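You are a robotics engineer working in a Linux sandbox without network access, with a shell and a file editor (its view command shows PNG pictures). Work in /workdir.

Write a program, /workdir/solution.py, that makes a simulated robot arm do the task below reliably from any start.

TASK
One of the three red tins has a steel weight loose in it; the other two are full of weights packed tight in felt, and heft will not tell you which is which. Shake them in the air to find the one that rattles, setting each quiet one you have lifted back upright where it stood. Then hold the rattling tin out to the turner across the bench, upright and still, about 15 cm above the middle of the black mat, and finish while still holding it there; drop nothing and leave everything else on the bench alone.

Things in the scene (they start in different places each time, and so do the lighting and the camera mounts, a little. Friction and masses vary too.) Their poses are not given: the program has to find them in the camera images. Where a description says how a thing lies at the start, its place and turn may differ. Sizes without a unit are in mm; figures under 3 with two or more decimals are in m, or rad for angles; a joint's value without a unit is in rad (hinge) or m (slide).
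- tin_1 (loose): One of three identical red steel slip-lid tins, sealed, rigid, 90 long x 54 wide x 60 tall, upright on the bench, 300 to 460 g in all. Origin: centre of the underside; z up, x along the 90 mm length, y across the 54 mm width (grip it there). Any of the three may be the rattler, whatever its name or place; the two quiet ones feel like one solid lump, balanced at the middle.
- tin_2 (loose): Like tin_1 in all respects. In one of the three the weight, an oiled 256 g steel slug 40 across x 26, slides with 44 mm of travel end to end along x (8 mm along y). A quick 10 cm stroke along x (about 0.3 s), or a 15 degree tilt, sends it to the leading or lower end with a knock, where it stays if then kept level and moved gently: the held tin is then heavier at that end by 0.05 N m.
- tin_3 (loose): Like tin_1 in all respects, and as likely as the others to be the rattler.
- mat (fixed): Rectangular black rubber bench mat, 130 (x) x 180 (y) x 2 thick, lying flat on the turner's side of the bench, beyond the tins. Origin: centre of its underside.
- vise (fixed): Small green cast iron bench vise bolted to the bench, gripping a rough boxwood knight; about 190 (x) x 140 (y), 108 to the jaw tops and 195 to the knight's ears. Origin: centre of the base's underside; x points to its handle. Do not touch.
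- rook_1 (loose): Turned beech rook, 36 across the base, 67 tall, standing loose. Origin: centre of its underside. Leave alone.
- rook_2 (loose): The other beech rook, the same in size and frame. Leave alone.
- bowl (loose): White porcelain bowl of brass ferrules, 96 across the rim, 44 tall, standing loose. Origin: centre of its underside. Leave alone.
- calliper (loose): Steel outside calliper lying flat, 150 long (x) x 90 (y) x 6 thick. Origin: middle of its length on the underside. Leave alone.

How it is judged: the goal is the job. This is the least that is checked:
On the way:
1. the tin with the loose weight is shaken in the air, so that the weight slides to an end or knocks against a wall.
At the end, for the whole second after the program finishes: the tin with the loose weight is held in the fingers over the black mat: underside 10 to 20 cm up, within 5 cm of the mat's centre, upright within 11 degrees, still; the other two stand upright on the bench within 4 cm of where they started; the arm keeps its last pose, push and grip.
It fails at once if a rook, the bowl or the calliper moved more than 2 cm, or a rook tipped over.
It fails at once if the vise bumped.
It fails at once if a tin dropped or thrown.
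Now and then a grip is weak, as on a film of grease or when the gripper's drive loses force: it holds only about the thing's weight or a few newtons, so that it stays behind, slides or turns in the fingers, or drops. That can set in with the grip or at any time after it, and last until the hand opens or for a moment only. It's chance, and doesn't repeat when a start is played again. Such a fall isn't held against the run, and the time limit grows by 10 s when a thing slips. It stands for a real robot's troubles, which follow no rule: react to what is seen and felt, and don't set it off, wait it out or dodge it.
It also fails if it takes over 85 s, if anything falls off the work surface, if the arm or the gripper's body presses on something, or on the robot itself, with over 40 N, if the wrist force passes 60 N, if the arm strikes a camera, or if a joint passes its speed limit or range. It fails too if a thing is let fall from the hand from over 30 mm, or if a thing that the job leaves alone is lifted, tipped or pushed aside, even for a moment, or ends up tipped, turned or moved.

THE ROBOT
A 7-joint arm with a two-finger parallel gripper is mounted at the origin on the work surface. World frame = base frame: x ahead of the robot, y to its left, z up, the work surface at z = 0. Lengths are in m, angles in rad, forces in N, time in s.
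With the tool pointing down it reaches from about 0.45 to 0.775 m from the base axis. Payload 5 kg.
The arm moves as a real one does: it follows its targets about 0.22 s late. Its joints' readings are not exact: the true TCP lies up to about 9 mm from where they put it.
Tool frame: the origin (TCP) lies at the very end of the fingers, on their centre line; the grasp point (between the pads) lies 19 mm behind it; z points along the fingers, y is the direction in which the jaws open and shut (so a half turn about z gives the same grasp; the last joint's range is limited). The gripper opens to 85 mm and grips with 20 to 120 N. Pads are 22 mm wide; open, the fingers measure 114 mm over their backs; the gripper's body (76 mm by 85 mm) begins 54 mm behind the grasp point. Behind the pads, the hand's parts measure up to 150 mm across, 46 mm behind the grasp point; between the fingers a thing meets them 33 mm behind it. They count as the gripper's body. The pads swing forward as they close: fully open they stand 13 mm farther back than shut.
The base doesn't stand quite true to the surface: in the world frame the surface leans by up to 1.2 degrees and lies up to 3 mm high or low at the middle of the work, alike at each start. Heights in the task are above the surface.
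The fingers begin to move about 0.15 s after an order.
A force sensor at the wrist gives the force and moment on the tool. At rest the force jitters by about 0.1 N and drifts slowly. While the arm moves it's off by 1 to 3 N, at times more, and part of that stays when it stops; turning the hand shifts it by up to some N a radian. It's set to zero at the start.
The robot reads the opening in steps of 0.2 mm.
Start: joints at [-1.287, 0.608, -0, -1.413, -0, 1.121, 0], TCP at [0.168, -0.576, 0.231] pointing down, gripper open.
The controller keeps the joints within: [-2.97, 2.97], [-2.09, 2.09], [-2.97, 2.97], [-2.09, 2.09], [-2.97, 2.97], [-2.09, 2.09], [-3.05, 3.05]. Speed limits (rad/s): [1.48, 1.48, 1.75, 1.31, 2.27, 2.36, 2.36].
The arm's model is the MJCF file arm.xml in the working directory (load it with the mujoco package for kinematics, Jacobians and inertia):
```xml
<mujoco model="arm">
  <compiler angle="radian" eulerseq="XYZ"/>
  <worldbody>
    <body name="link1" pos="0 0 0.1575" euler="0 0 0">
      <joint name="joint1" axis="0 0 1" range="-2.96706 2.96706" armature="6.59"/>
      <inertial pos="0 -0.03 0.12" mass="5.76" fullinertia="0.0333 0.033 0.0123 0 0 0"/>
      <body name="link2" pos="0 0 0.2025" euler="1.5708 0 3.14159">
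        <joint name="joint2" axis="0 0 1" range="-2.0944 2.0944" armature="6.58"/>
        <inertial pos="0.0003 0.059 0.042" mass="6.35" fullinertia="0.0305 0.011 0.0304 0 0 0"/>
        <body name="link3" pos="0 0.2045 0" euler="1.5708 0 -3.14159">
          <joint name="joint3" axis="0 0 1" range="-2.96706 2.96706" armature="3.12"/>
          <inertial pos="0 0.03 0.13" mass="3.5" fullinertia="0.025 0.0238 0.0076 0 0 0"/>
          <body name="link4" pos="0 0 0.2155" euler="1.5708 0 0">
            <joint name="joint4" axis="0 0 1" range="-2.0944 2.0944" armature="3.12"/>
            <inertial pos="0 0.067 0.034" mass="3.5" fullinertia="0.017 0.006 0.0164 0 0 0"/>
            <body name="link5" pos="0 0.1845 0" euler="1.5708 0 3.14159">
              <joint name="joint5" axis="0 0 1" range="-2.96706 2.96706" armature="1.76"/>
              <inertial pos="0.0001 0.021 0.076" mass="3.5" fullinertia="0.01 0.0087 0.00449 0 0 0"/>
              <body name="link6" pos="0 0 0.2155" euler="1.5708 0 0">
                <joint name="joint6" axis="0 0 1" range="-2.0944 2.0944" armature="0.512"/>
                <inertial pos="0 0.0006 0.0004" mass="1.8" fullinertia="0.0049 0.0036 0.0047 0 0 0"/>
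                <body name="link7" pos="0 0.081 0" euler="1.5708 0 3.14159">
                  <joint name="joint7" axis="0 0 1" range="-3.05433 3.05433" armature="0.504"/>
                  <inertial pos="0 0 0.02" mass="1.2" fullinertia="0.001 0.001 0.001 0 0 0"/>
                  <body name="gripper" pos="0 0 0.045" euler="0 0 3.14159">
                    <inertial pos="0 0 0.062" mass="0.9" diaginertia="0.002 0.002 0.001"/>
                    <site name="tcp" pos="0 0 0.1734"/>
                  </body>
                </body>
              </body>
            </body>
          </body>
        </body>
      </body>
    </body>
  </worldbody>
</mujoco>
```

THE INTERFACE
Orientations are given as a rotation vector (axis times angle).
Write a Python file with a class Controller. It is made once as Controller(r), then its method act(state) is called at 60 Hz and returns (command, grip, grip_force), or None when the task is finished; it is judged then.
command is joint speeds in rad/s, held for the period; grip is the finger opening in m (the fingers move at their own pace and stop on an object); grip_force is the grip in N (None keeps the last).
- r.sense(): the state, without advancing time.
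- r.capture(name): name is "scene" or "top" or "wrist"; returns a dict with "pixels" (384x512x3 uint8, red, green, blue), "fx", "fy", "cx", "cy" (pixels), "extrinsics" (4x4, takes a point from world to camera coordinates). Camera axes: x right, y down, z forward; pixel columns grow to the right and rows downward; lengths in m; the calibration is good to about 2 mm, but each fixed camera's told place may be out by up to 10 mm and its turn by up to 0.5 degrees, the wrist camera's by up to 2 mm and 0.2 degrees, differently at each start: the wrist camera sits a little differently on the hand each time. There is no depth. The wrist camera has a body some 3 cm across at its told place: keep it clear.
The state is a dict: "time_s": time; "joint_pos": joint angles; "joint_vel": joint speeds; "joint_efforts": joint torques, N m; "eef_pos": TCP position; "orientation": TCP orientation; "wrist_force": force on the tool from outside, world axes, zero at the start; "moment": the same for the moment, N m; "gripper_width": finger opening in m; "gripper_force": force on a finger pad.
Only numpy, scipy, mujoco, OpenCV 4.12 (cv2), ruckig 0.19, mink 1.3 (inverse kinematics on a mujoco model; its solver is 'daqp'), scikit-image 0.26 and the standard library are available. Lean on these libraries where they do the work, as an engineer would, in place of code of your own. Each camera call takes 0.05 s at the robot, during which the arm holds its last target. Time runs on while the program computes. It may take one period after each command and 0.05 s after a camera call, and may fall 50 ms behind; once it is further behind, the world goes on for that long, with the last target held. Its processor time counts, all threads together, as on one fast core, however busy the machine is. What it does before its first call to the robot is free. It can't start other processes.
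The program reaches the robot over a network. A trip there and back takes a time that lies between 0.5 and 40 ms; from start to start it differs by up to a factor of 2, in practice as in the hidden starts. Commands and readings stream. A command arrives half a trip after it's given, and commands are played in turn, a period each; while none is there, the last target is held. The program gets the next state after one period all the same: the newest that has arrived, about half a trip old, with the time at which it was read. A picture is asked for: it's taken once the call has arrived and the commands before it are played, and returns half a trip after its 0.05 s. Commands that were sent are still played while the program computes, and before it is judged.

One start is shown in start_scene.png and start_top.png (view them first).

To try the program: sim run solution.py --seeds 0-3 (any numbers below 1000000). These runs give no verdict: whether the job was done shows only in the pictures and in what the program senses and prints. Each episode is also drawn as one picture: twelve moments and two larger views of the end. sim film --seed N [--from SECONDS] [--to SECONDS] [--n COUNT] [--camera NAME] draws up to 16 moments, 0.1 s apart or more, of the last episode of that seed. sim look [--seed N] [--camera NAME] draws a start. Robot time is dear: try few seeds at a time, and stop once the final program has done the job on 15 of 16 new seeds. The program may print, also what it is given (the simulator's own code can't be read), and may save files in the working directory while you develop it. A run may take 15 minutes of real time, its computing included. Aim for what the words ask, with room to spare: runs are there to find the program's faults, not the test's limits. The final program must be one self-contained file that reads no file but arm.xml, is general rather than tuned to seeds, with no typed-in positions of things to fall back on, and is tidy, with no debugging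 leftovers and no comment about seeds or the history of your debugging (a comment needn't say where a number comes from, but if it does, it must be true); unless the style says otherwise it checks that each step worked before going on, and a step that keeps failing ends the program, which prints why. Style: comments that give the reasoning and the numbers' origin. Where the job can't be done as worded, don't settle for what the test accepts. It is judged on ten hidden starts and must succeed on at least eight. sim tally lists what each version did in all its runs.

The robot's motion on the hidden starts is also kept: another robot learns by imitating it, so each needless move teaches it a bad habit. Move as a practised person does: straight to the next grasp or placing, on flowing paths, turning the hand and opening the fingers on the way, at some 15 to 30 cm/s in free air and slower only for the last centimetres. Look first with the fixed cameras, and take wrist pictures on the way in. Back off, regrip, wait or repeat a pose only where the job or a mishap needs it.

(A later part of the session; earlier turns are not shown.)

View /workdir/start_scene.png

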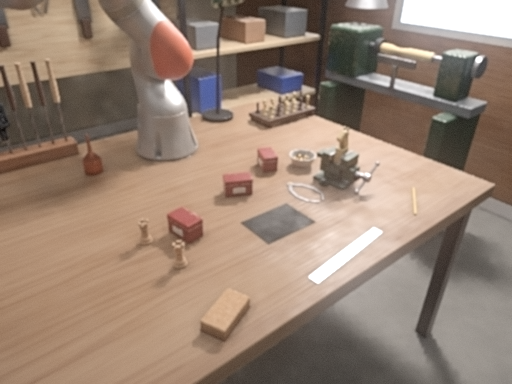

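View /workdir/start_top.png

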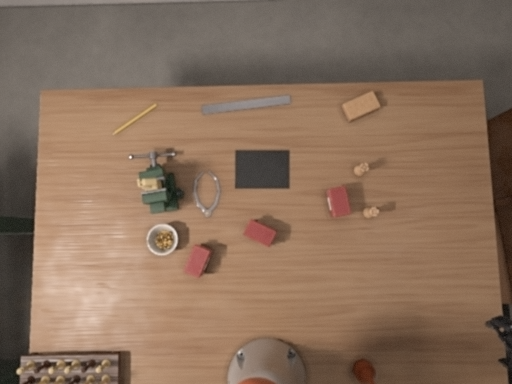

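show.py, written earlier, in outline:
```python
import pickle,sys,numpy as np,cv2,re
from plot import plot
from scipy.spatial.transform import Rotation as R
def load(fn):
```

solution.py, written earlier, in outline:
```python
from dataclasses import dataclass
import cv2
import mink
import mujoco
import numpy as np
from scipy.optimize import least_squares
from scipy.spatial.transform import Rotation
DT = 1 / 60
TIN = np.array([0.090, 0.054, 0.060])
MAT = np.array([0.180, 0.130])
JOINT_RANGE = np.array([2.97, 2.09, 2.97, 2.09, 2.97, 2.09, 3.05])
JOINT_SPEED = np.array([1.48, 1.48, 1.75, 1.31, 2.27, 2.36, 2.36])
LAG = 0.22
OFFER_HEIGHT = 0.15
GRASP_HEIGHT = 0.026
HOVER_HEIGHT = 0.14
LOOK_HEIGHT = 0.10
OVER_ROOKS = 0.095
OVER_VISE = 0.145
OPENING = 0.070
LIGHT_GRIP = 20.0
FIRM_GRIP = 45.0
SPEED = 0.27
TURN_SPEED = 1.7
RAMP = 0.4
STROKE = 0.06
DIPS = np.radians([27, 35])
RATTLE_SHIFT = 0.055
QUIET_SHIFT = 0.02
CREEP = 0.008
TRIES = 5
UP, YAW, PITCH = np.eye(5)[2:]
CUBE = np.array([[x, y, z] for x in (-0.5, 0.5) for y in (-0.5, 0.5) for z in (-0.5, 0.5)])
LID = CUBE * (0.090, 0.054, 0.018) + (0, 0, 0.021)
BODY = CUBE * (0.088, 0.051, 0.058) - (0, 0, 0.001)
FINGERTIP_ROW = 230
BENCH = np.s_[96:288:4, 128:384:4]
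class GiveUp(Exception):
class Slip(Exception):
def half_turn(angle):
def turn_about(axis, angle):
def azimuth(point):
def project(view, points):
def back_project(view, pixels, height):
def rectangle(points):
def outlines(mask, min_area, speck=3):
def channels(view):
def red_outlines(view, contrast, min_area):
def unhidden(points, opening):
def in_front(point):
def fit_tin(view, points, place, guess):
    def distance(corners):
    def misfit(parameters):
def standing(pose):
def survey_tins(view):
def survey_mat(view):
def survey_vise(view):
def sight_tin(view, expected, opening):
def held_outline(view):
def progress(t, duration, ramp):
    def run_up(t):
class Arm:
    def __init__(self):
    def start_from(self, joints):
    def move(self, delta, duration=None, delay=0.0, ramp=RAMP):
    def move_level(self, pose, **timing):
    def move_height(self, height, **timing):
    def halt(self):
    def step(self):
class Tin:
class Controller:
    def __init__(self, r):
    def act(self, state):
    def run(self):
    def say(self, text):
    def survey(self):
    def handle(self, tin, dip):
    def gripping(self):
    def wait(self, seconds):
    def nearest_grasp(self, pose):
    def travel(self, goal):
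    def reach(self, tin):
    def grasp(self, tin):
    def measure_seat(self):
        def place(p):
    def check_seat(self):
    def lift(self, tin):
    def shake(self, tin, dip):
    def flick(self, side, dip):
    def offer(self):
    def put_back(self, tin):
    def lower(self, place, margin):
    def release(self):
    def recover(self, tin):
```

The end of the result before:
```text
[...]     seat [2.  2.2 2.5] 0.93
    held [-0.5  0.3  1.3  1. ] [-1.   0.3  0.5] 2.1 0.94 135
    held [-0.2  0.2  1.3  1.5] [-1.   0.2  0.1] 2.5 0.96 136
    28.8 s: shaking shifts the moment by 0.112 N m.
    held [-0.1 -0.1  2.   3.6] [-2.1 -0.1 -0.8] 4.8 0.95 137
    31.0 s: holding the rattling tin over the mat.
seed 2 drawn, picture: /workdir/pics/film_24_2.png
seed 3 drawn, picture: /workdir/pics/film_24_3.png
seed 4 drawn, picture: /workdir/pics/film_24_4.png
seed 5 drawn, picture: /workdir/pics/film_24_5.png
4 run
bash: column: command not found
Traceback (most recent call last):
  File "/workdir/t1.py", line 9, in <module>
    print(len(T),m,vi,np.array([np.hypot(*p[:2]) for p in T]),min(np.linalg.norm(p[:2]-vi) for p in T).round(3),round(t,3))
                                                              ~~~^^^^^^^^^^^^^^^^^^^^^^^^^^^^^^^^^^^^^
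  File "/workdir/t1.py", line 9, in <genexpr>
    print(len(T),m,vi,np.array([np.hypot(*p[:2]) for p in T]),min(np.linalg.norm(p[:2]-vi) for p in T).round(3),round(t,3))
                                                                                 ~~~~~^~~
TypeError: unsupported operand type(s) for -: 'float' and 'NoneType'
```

```bash
cd /workdir; python show.py 5; python - <<'E'
import pickle,glob,cv2,numpy as np
from solution import *
V=[pickle.load(open(f,'rb'))['top'] for f in sorted(glob.glob('data/start_*'))]
V+=[dict(V[1],pixels=cv2.imread(l.split()[-1])[...,::-1].copy()) for l in open('looks.txt')]
out=[]
for v in V:
    r,g,b=channels(v);gr=cv2.blur((g+5)/(r+5),(5,5));gr/=np.median(gr[BENCH]);m=survey_mat(v);u=np.int32(project(v,np.r_[m,0][None])[0])
    gb=cv2.blur((2*g-r-b)/(r+g+b+30),(5,5))
    print(np.sort(gr[110:230,90:230].ravel())[-150].round(2),gr[u[1]-10,u[0]].round(2),np.sort(gb[110:230,90:230].ravel())[-150].round(3),np.median(gb[BENCH]).round(3),gb[u[1]-10,u[0]].round(3),survey_vise(v) is None,end=' | ')
    out.append(np.clip((gb[90:285,80:380]-np.median(gb[BENCH]))*3000+50,0,255).astype('u1'))
cv2.imwrite('m2.png',np.vstack([np.hstack(out[i:i+6]) for i in range(0,len(out),6)]))
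E
```

View /workdir/m.png

View /workdir/m2.png

```text
1.45 1.21 0.11 -0.012 0.003 False | 1.47 1.23 0.114 -0.017 0.003 False | 1.45 1.22 0.115 -0.018 0.005 False | 1.44 1.23 0.096 -0.023 -0.006 False | 1.46 1.24 0.119 -0.019 0.007 False | 1.46 1.25 0.094 -0.029 0.001 False | 1.38 1.15 0.083 -0.024 -0.013 False | 1.5 1.25 0.114 -0.034 -0.004 False | 1.5 1.23 0.131 -0.014 0.003 False | 1.41 1.21 0.098 -0.02 -0.002 False | 1.34 1.19 0.06 -0.027 -0.01 False | 1.41 1.22 0.106 -0.011 0.001 False | 1.3 1.11 0.066 -0.016 -0.011 True | 1.42 1.2 0.1 -0.02 -0.005 False | 1.35 1.17 0.052 -0.035 -0.015 False | 1.42 1.2 0.109 -0.015 0.008 False | 1.41 1.22 0.092 -0.023 -0.005 False | 1.39 1.22 0.095 -0.015 0.003 False | 1.38 1.24 0.074 -0.026 0.001 False | 1.47 1.21 0.129 -0.012 0.005 False | 1.46 1.22 0.109 -0.015 -0.003 False | 1.4 1.23 0.078 -0.027 -0.007 False | 1.48 1.24 0.115 -0.027 -0.003 False | 1.46 1.24 0.101 -0.03 -0.0 False | 1.54 1.25 0.13 -0.032 -0.005 False | 1.3 1.16 0.062 -0.004 -0.002 True | 1.41 1.2 0.113 -0.004 0.004 False | 1.37 1.26 0.071 -0.031 0.002 False | 1.3 1.08 0.054 -0.026 -0.022 True | 1.49 1.23 0.12 -0.012 -0.001 False | 1.49 1.24 0.118 -0.024 -0.001 False | 1.44 1.21 0.115 -0.014 0.004 False | 1.43 1.21 0.097 -0.024 -0.005 False | 1.36 1.13 0.076 -0.025 -0.014 False | 1.33 1.1 0.067 -0.023 -0.016 False | 1.36 1.18 0.084 -0.013 -0.007 False | 1.42 1.26 0.089 -0.029 0.005 False | 1.29 1.12 0.056 -0.018 -0.011 True | 1.48 1.2 0.13 -0.009 -0.006 False | 1.37 1.17 0.07 -0.031 -0.013 False | 1.42 1.19 0.114 -0.007 -0.001 False | 1.51 1.25 0.116 -0.023 -0.001 False | 1.45 1.23 0.116 -0.025 -0.0 False | 1.44 1.21 0.119 -0.019 -0.002 False | 1.44 1.25 0.081 -0.034 -0.002 False | 1.32 1.12 0.081 -0.013 -0.014 False | 1.48 1.01 0.127 -0.015 -0.04 False | 1.35 1.18 0.06 -0.033 -0.02 False |
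```

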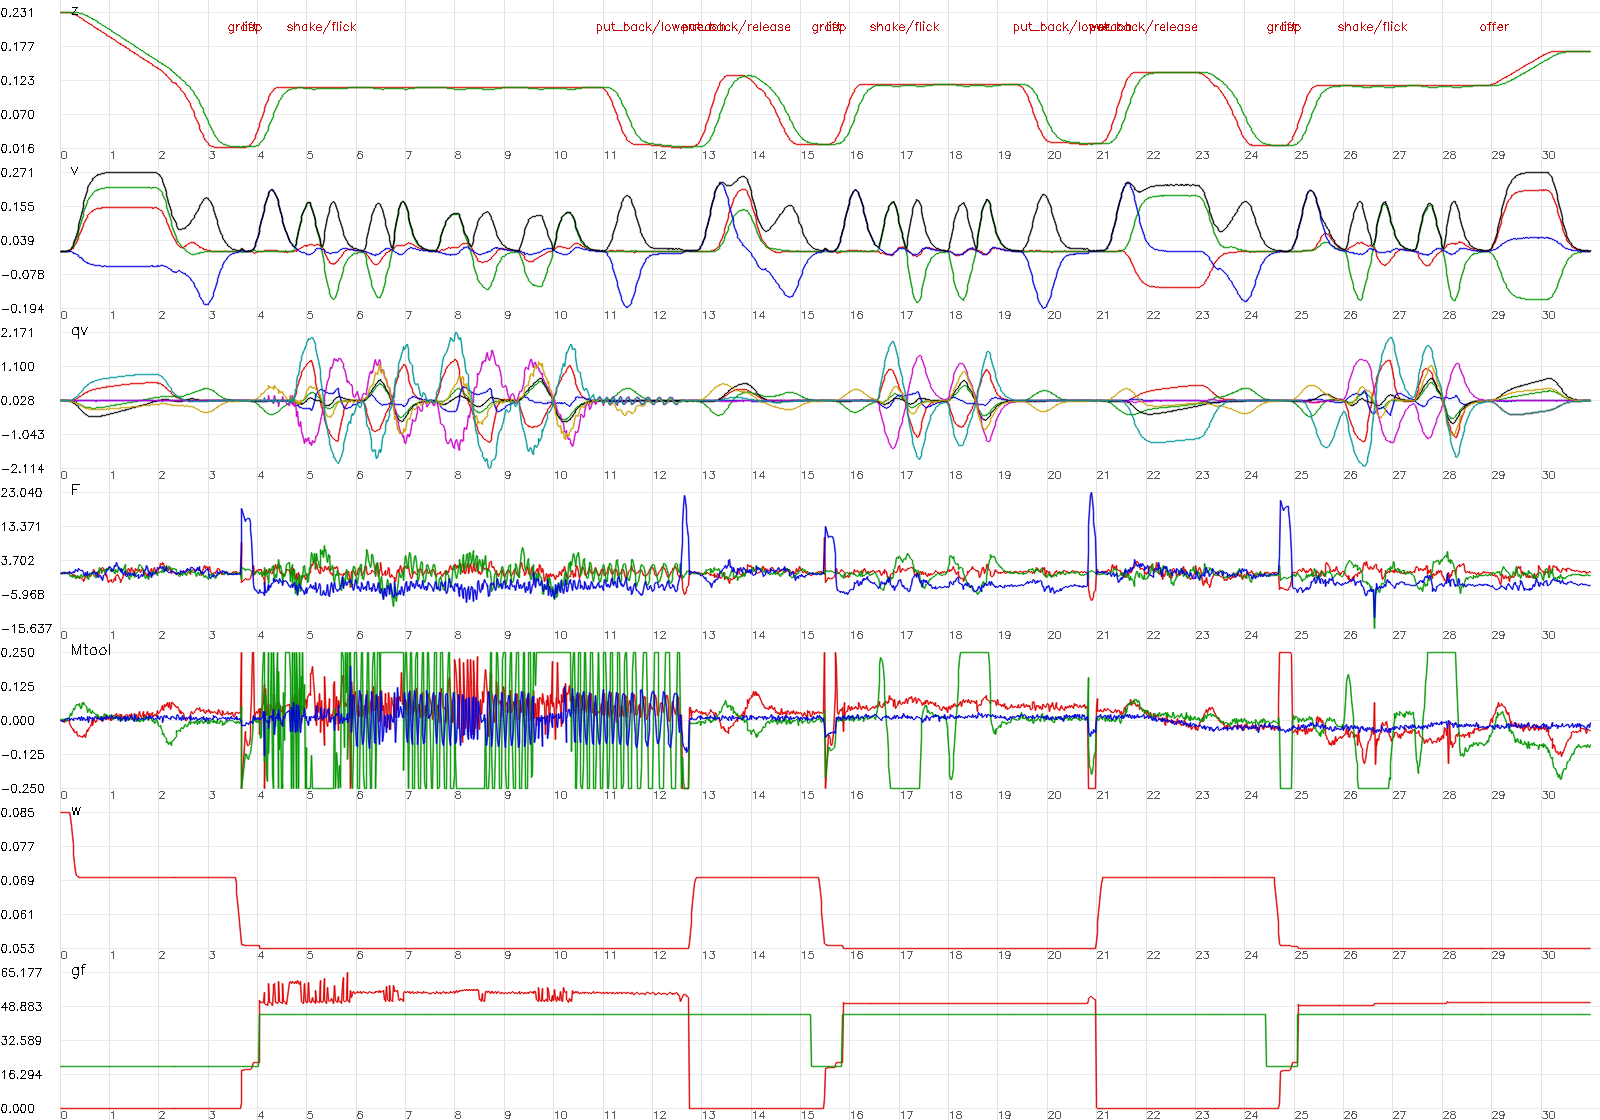

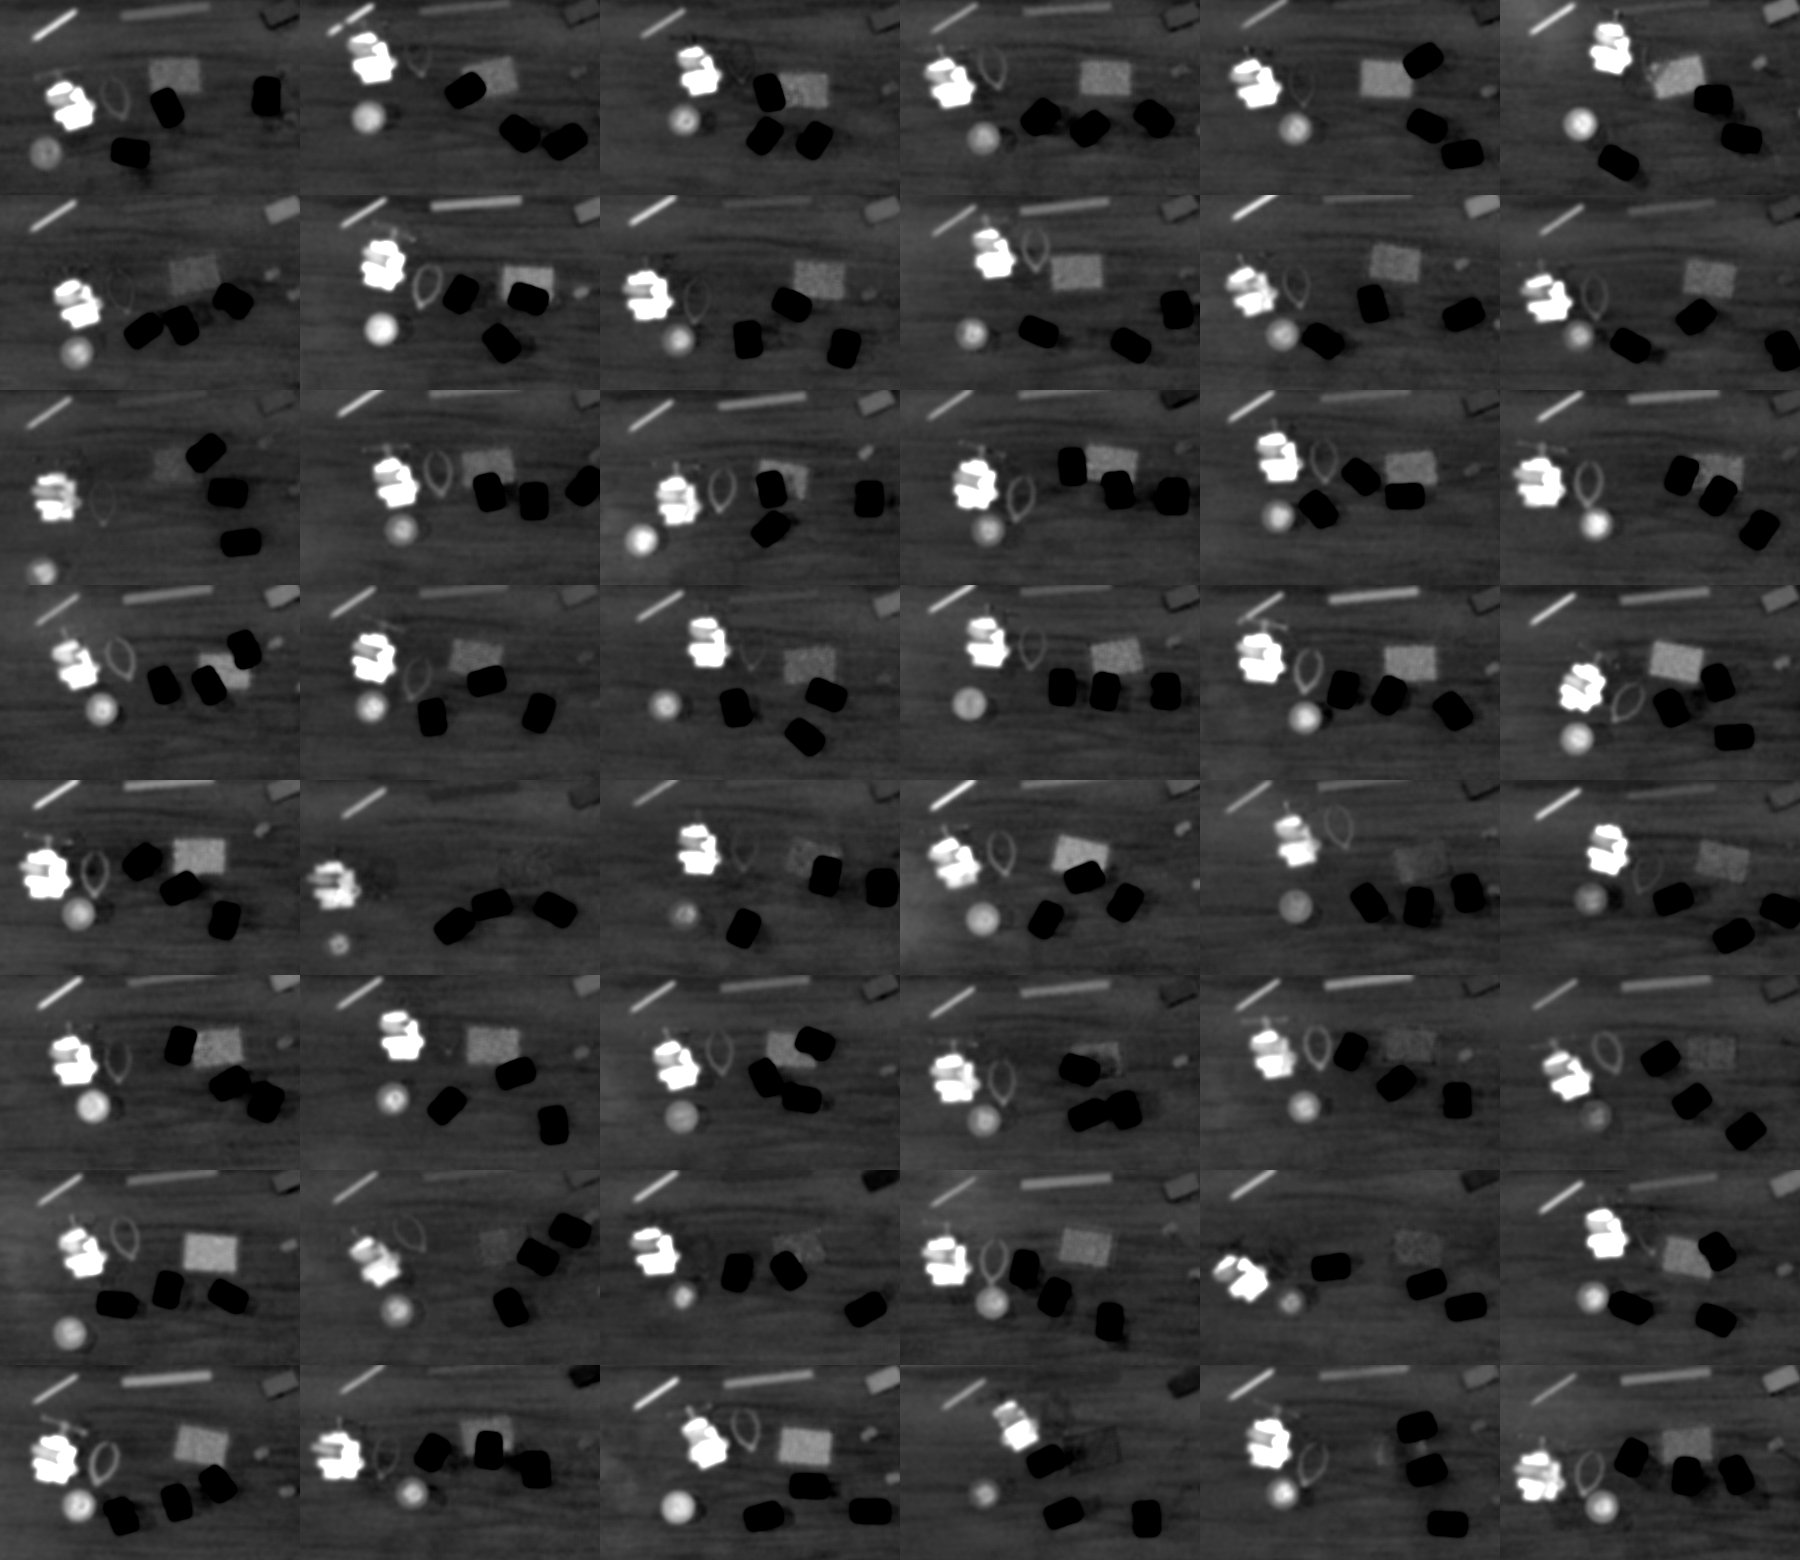

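```bash
cd /workdir; python show.py 5 3.5 8; python - <<'E'
from show import *
np.set_printoptions(precision=3,suppress=True,linewidth=200)
S,P=load(logof(5))
for s in S:
    if 3.95<s['time_s']<4.4 or 11<s['time_s']<11.3: print(round(s['time_s'],3),s['joint_vel'],s['wrist_force'].round(1),s['moment'],round(s['gripper_force'],1),round(s['gripper_width'],4))
print(S[250]['joint_pos'])
E
```

View /workdir/m.png

```text
3.967 [ 0.002 -0.059 -0.    -0.012  0.001  0.058  0.   ] [ 0.3  0.1 -5. ] [-0.    -0.026 -0.002] 21.8 0.054
3.983 [-0.001 -0.074  0.    -0.011 -0.001  0.072  0.001] [ 0.8  0.2 -5.1] [ 0.001 -0.033 -0.003] 21.8 0.054
4.0 [-0.    -0.099  0.004 -0.014  0.001  0.089 -0.001] [ 0.8  0.3 -5.6] [-0.006 -0.025 -0.008] 21.8 0.054
4.017 [ 0.002 -0.117  0.001 -0.014  0.002  0.11   0.   ] [ 0.9  0.3 -5.7] [ 0.004 -0.035 -0.001] 21.8 0.054
4.033 [ 0.002 -0.145  0.003 -0.017  0.001  0.133  0.002] [ 1.1 -0.5 -5.1] [-0.003 -0.043 -0.01 ] 21.8 0.054
4.05 [-0.    -0.17  -0.    -0.018  0.001  0.148 -0.001] [ 0.7 -0.5 -4.8] [ 0.018  0.05  -0.005] 51.3 0.0534
4.067 [-0.001 -0.196  0.002 -0.017 -0.001  0.183  0.003] [ 1.1  0.2 -5.5] [ 0.06  -0.057 -0.002] 50.7 0.0534
4.083 [-0.002 -0.224 -0.002 -0.019  0.021  0.223  0.   ] [ 1.1 -0.6 -5.6] [ 0.056 -0.036 -0.007] 50.7 0.0534
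4.1 [ 0.002 -0.247 -0.009 -0.019  0.026  0.242 -0.016] [-1.1 -1.  -5.5] [-0.169 -0.02  -0.009] 50.6 0.0534
4.117 [ 0.002 -0.275 -0.01  -0.021 -0.007  0.242 -0.029] [-1.4  0.5 -5.5] [-0.5    0.037 -0.03 ] 50.4 0.0534
4.133 [ 0.004 -0.301 -0.022 -0.016  0.054  0.3    0.116] [-2.2 -0.6 -6.4] [-0.765  0.022  0.13 ] 55.5 0.0534
4.15 [ 0.001 -0.329  0.001 -0.031  0.007  0.292 -0.002] [-3.2  1.4 -2.8] [ 0.269  0.556 -0.03 ] 50.1 0.0534
4.167 [ 0.002 -0.348  0.001 -0.02  -0.01   0.322 -0.003] [ 0.6 -0.4 -5.6] [-0.116 -0.095 -0.003] 49.8 0.0534
4.183 [-0.    -0.369  0.001 -0.018 -0.005  0.357  0.013] [ 1.   0.3 -5.4] [ 0.191 -0.056 -0.   ] 49.6 0.0534
4.2 [-0.001 -0.386  0.002 -0.01   0.049  0.4    0.004] [-0.1 -1.3 -4.8] [ 0.217 -0.07   0.009] 49.3 0.0534
4.217 [ 0.003 -0.402 -0.013 -0.003  0.046  0.404 -0.013] [ 0.  -2.1 -3.1] [-0.463  0.031  0.001] 51.3 0.0534
4.233 [-0.004 -0.413 -0.003  0.003  0.16   0.477  0.059] [ 0.5 -3.  -5.1] [ 0.116 -0.054  0.032] 59.5 0.0534
4.25 [-0.001 -0.426 -0.    -0.004 -0.006  0.416  0.003] [ 1.4  1.4 -3.6] [-0.026  0.017 -0.012] 50.4 0.0534
4.267 [-0.    -0.428 -0.003  0.004  0.012  0.43  -0.002] [ 0.   0.4 -4.1] [-0.053 -0.046 -0.011] 50.4 0.0534
4.283 [ 0.004 -0.433 -0.005  0.004 -0.025  0.413 -0.006] [-0.1  0.7 -3. ] [-0.257  0.001 -0.017] 50.1 0.0534
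4.3 [-0.    -0.432  0.007  0.007 -0.052  0.42   0.016] [-0.  2. -3.] [ 0.186 -0.068  0.   ] 49.3 0.0534
4.317 [-0.002 -0.429  0.02   0.005 -0.079  0.42  -0.049] [ 1.2  1.6 -2.7] [ 0.514 -0.106 -0.038] 56.7 0.0534
4.333 [ 0.007 -0.42  -0.014  0.011 -0.096  0.366 -0.036] [ 0.8  2.2 -1.7] [-0.551  0.016 -0.02 ] 59.2 0.0534
4.35 [-0.001 -0.405 -0.01   0.028  0.161  0.5    0.073] [ 0.7 -2.4 -2.4] [-0.09   0.006  0.053] 59.8 0.0534
4.367 [-0.001 -0.394  0.002  0.015  0.003  0.414  0.003] [ 2.5 -0.5 -2.3] [ 0.016 -0.039 -0.008] 50.7 0.0534
4.383 [ 0.001 -0.38  -0.003  0.023  0.01   0.403 -0.007] [ 1.4 -1.2 -1.8] [-0.11  -0.032 -0.005] 50.6 0.0534
11.017 [ 0.004 -0.     0.002 -0.007 -0.129 -0.072 -0.068] [ 0.1  2.5 -3.9] [-0.376 -0.003 -0.081] 55.0 0.0534
11.033 [ 0.005 -0.    -0.009 -0.002 -0.064 -0.043 -0.024] [-0.7  1.6 -1.8] [-0.652  0.032 -0.004] 54.6 0.0534
11.05 [ 0.003  0.005 -0.01   0.002  0.034  0.008  0.074] [-0.5 -0.9 -2.1] [-0.542  0.062  0.07 ] 55.2 0.0534
11.067 [ 0.     0.012 -0.009  0.002  0.112  0.04   0.122] [-0.2 -2.4 -3.8] [-0.104  0.006  0.087] 55.5 0.0534
11.083 [-0.002  0.019  0.006  0.002  0.119  0.027  0.098] [ 0.4 -2.4 -3.8] [ 0.341 -0.104  0.058] 55.3 0.0534
11.1 [-0.005  0.02   0.009 -0.003  0.054  0.003  0.039] [ 0.8 -1.1 -3.3] [ 0.62  -0.195 -0.014] 55.0 0.0534
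11.117 [-0.001  0.032  0.016 -0.007 -0.043 -0.045 -0.061] [ 1.8  0.8 -3.2] [ 0.537 -0.133 -0.082] 55.1 0.0534
11.133 [ 0.005  0.045  0.011 -0.014 -0.124 -0.096 -0.102] [ 1.3  2.6 -4.1] [ 0.14  -0.038 -0.104] 55.4 0.0534
11.15 [ 0.004  0.057  0.003 -0.014 -0.13  -0.138 -0.084] [ 0.9  2.7 -3.6] [-0.308  0.001 -0.081] 55.2 0.0534
11.167 [ 0.006  0.069 -0.008 -0.009 -0.061 -0.124 -0.036] [-0.1  1.7 -1.6] [-0.629  0.024 -0.013] 54.7 0.0534
11.183 [ 0.005  0.085 -0.014 -0.01   0.022 -0.097  0.052] [-0.4 -0.4 -1.7] [-0.583  0.073  0.081] 55.0 0.0534
11.2 [ 0.001  0.107 -0.009 -0.007  0.104 -0.069  0.114] [-0.3 -2.4 -2.5] [-0.208  0.021  0.085] 55.5 0.0534
11.217 [-0.006  0.123  0.001 -0.011  0.127 -0.093  0.101] [ 0.3 -3.  -3.6] [ 0.267 -0.096  0.071] 55.5 0.0534
11.233 [-0.006  0.144  0.01  -0.017  0.073 -0.127  0.046] [ 1.  -1.8 -2.6] [ 0.603 -0.175  0.   ] 54.9 0.0534
11.25 [-0.004  0.159  0.013 -0.024 -0.014 -0.181 -0.038] [ 1.1  1.1 -2.5] [ 0.606 -0.165 -0.068] 55.0 0.0534
11.267 [-0.002  0.184  0.013 -0.031 -0.102 -0.241 -0.105] [ 1.1  3.4 -4. ] [ 0.294 -0.051 -0.103] 55.3 0.0534
11.283 [ 0.005  0.208  0.006 -0.033 -0.133 -0.301 -0.098] [-0.2  3.8 -4.1] [-0.155 -0.017 -0.082] 55.3 0.0534
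[-0.399  0.651 -0.    -1.882 -0.     0.608  1.371]
```

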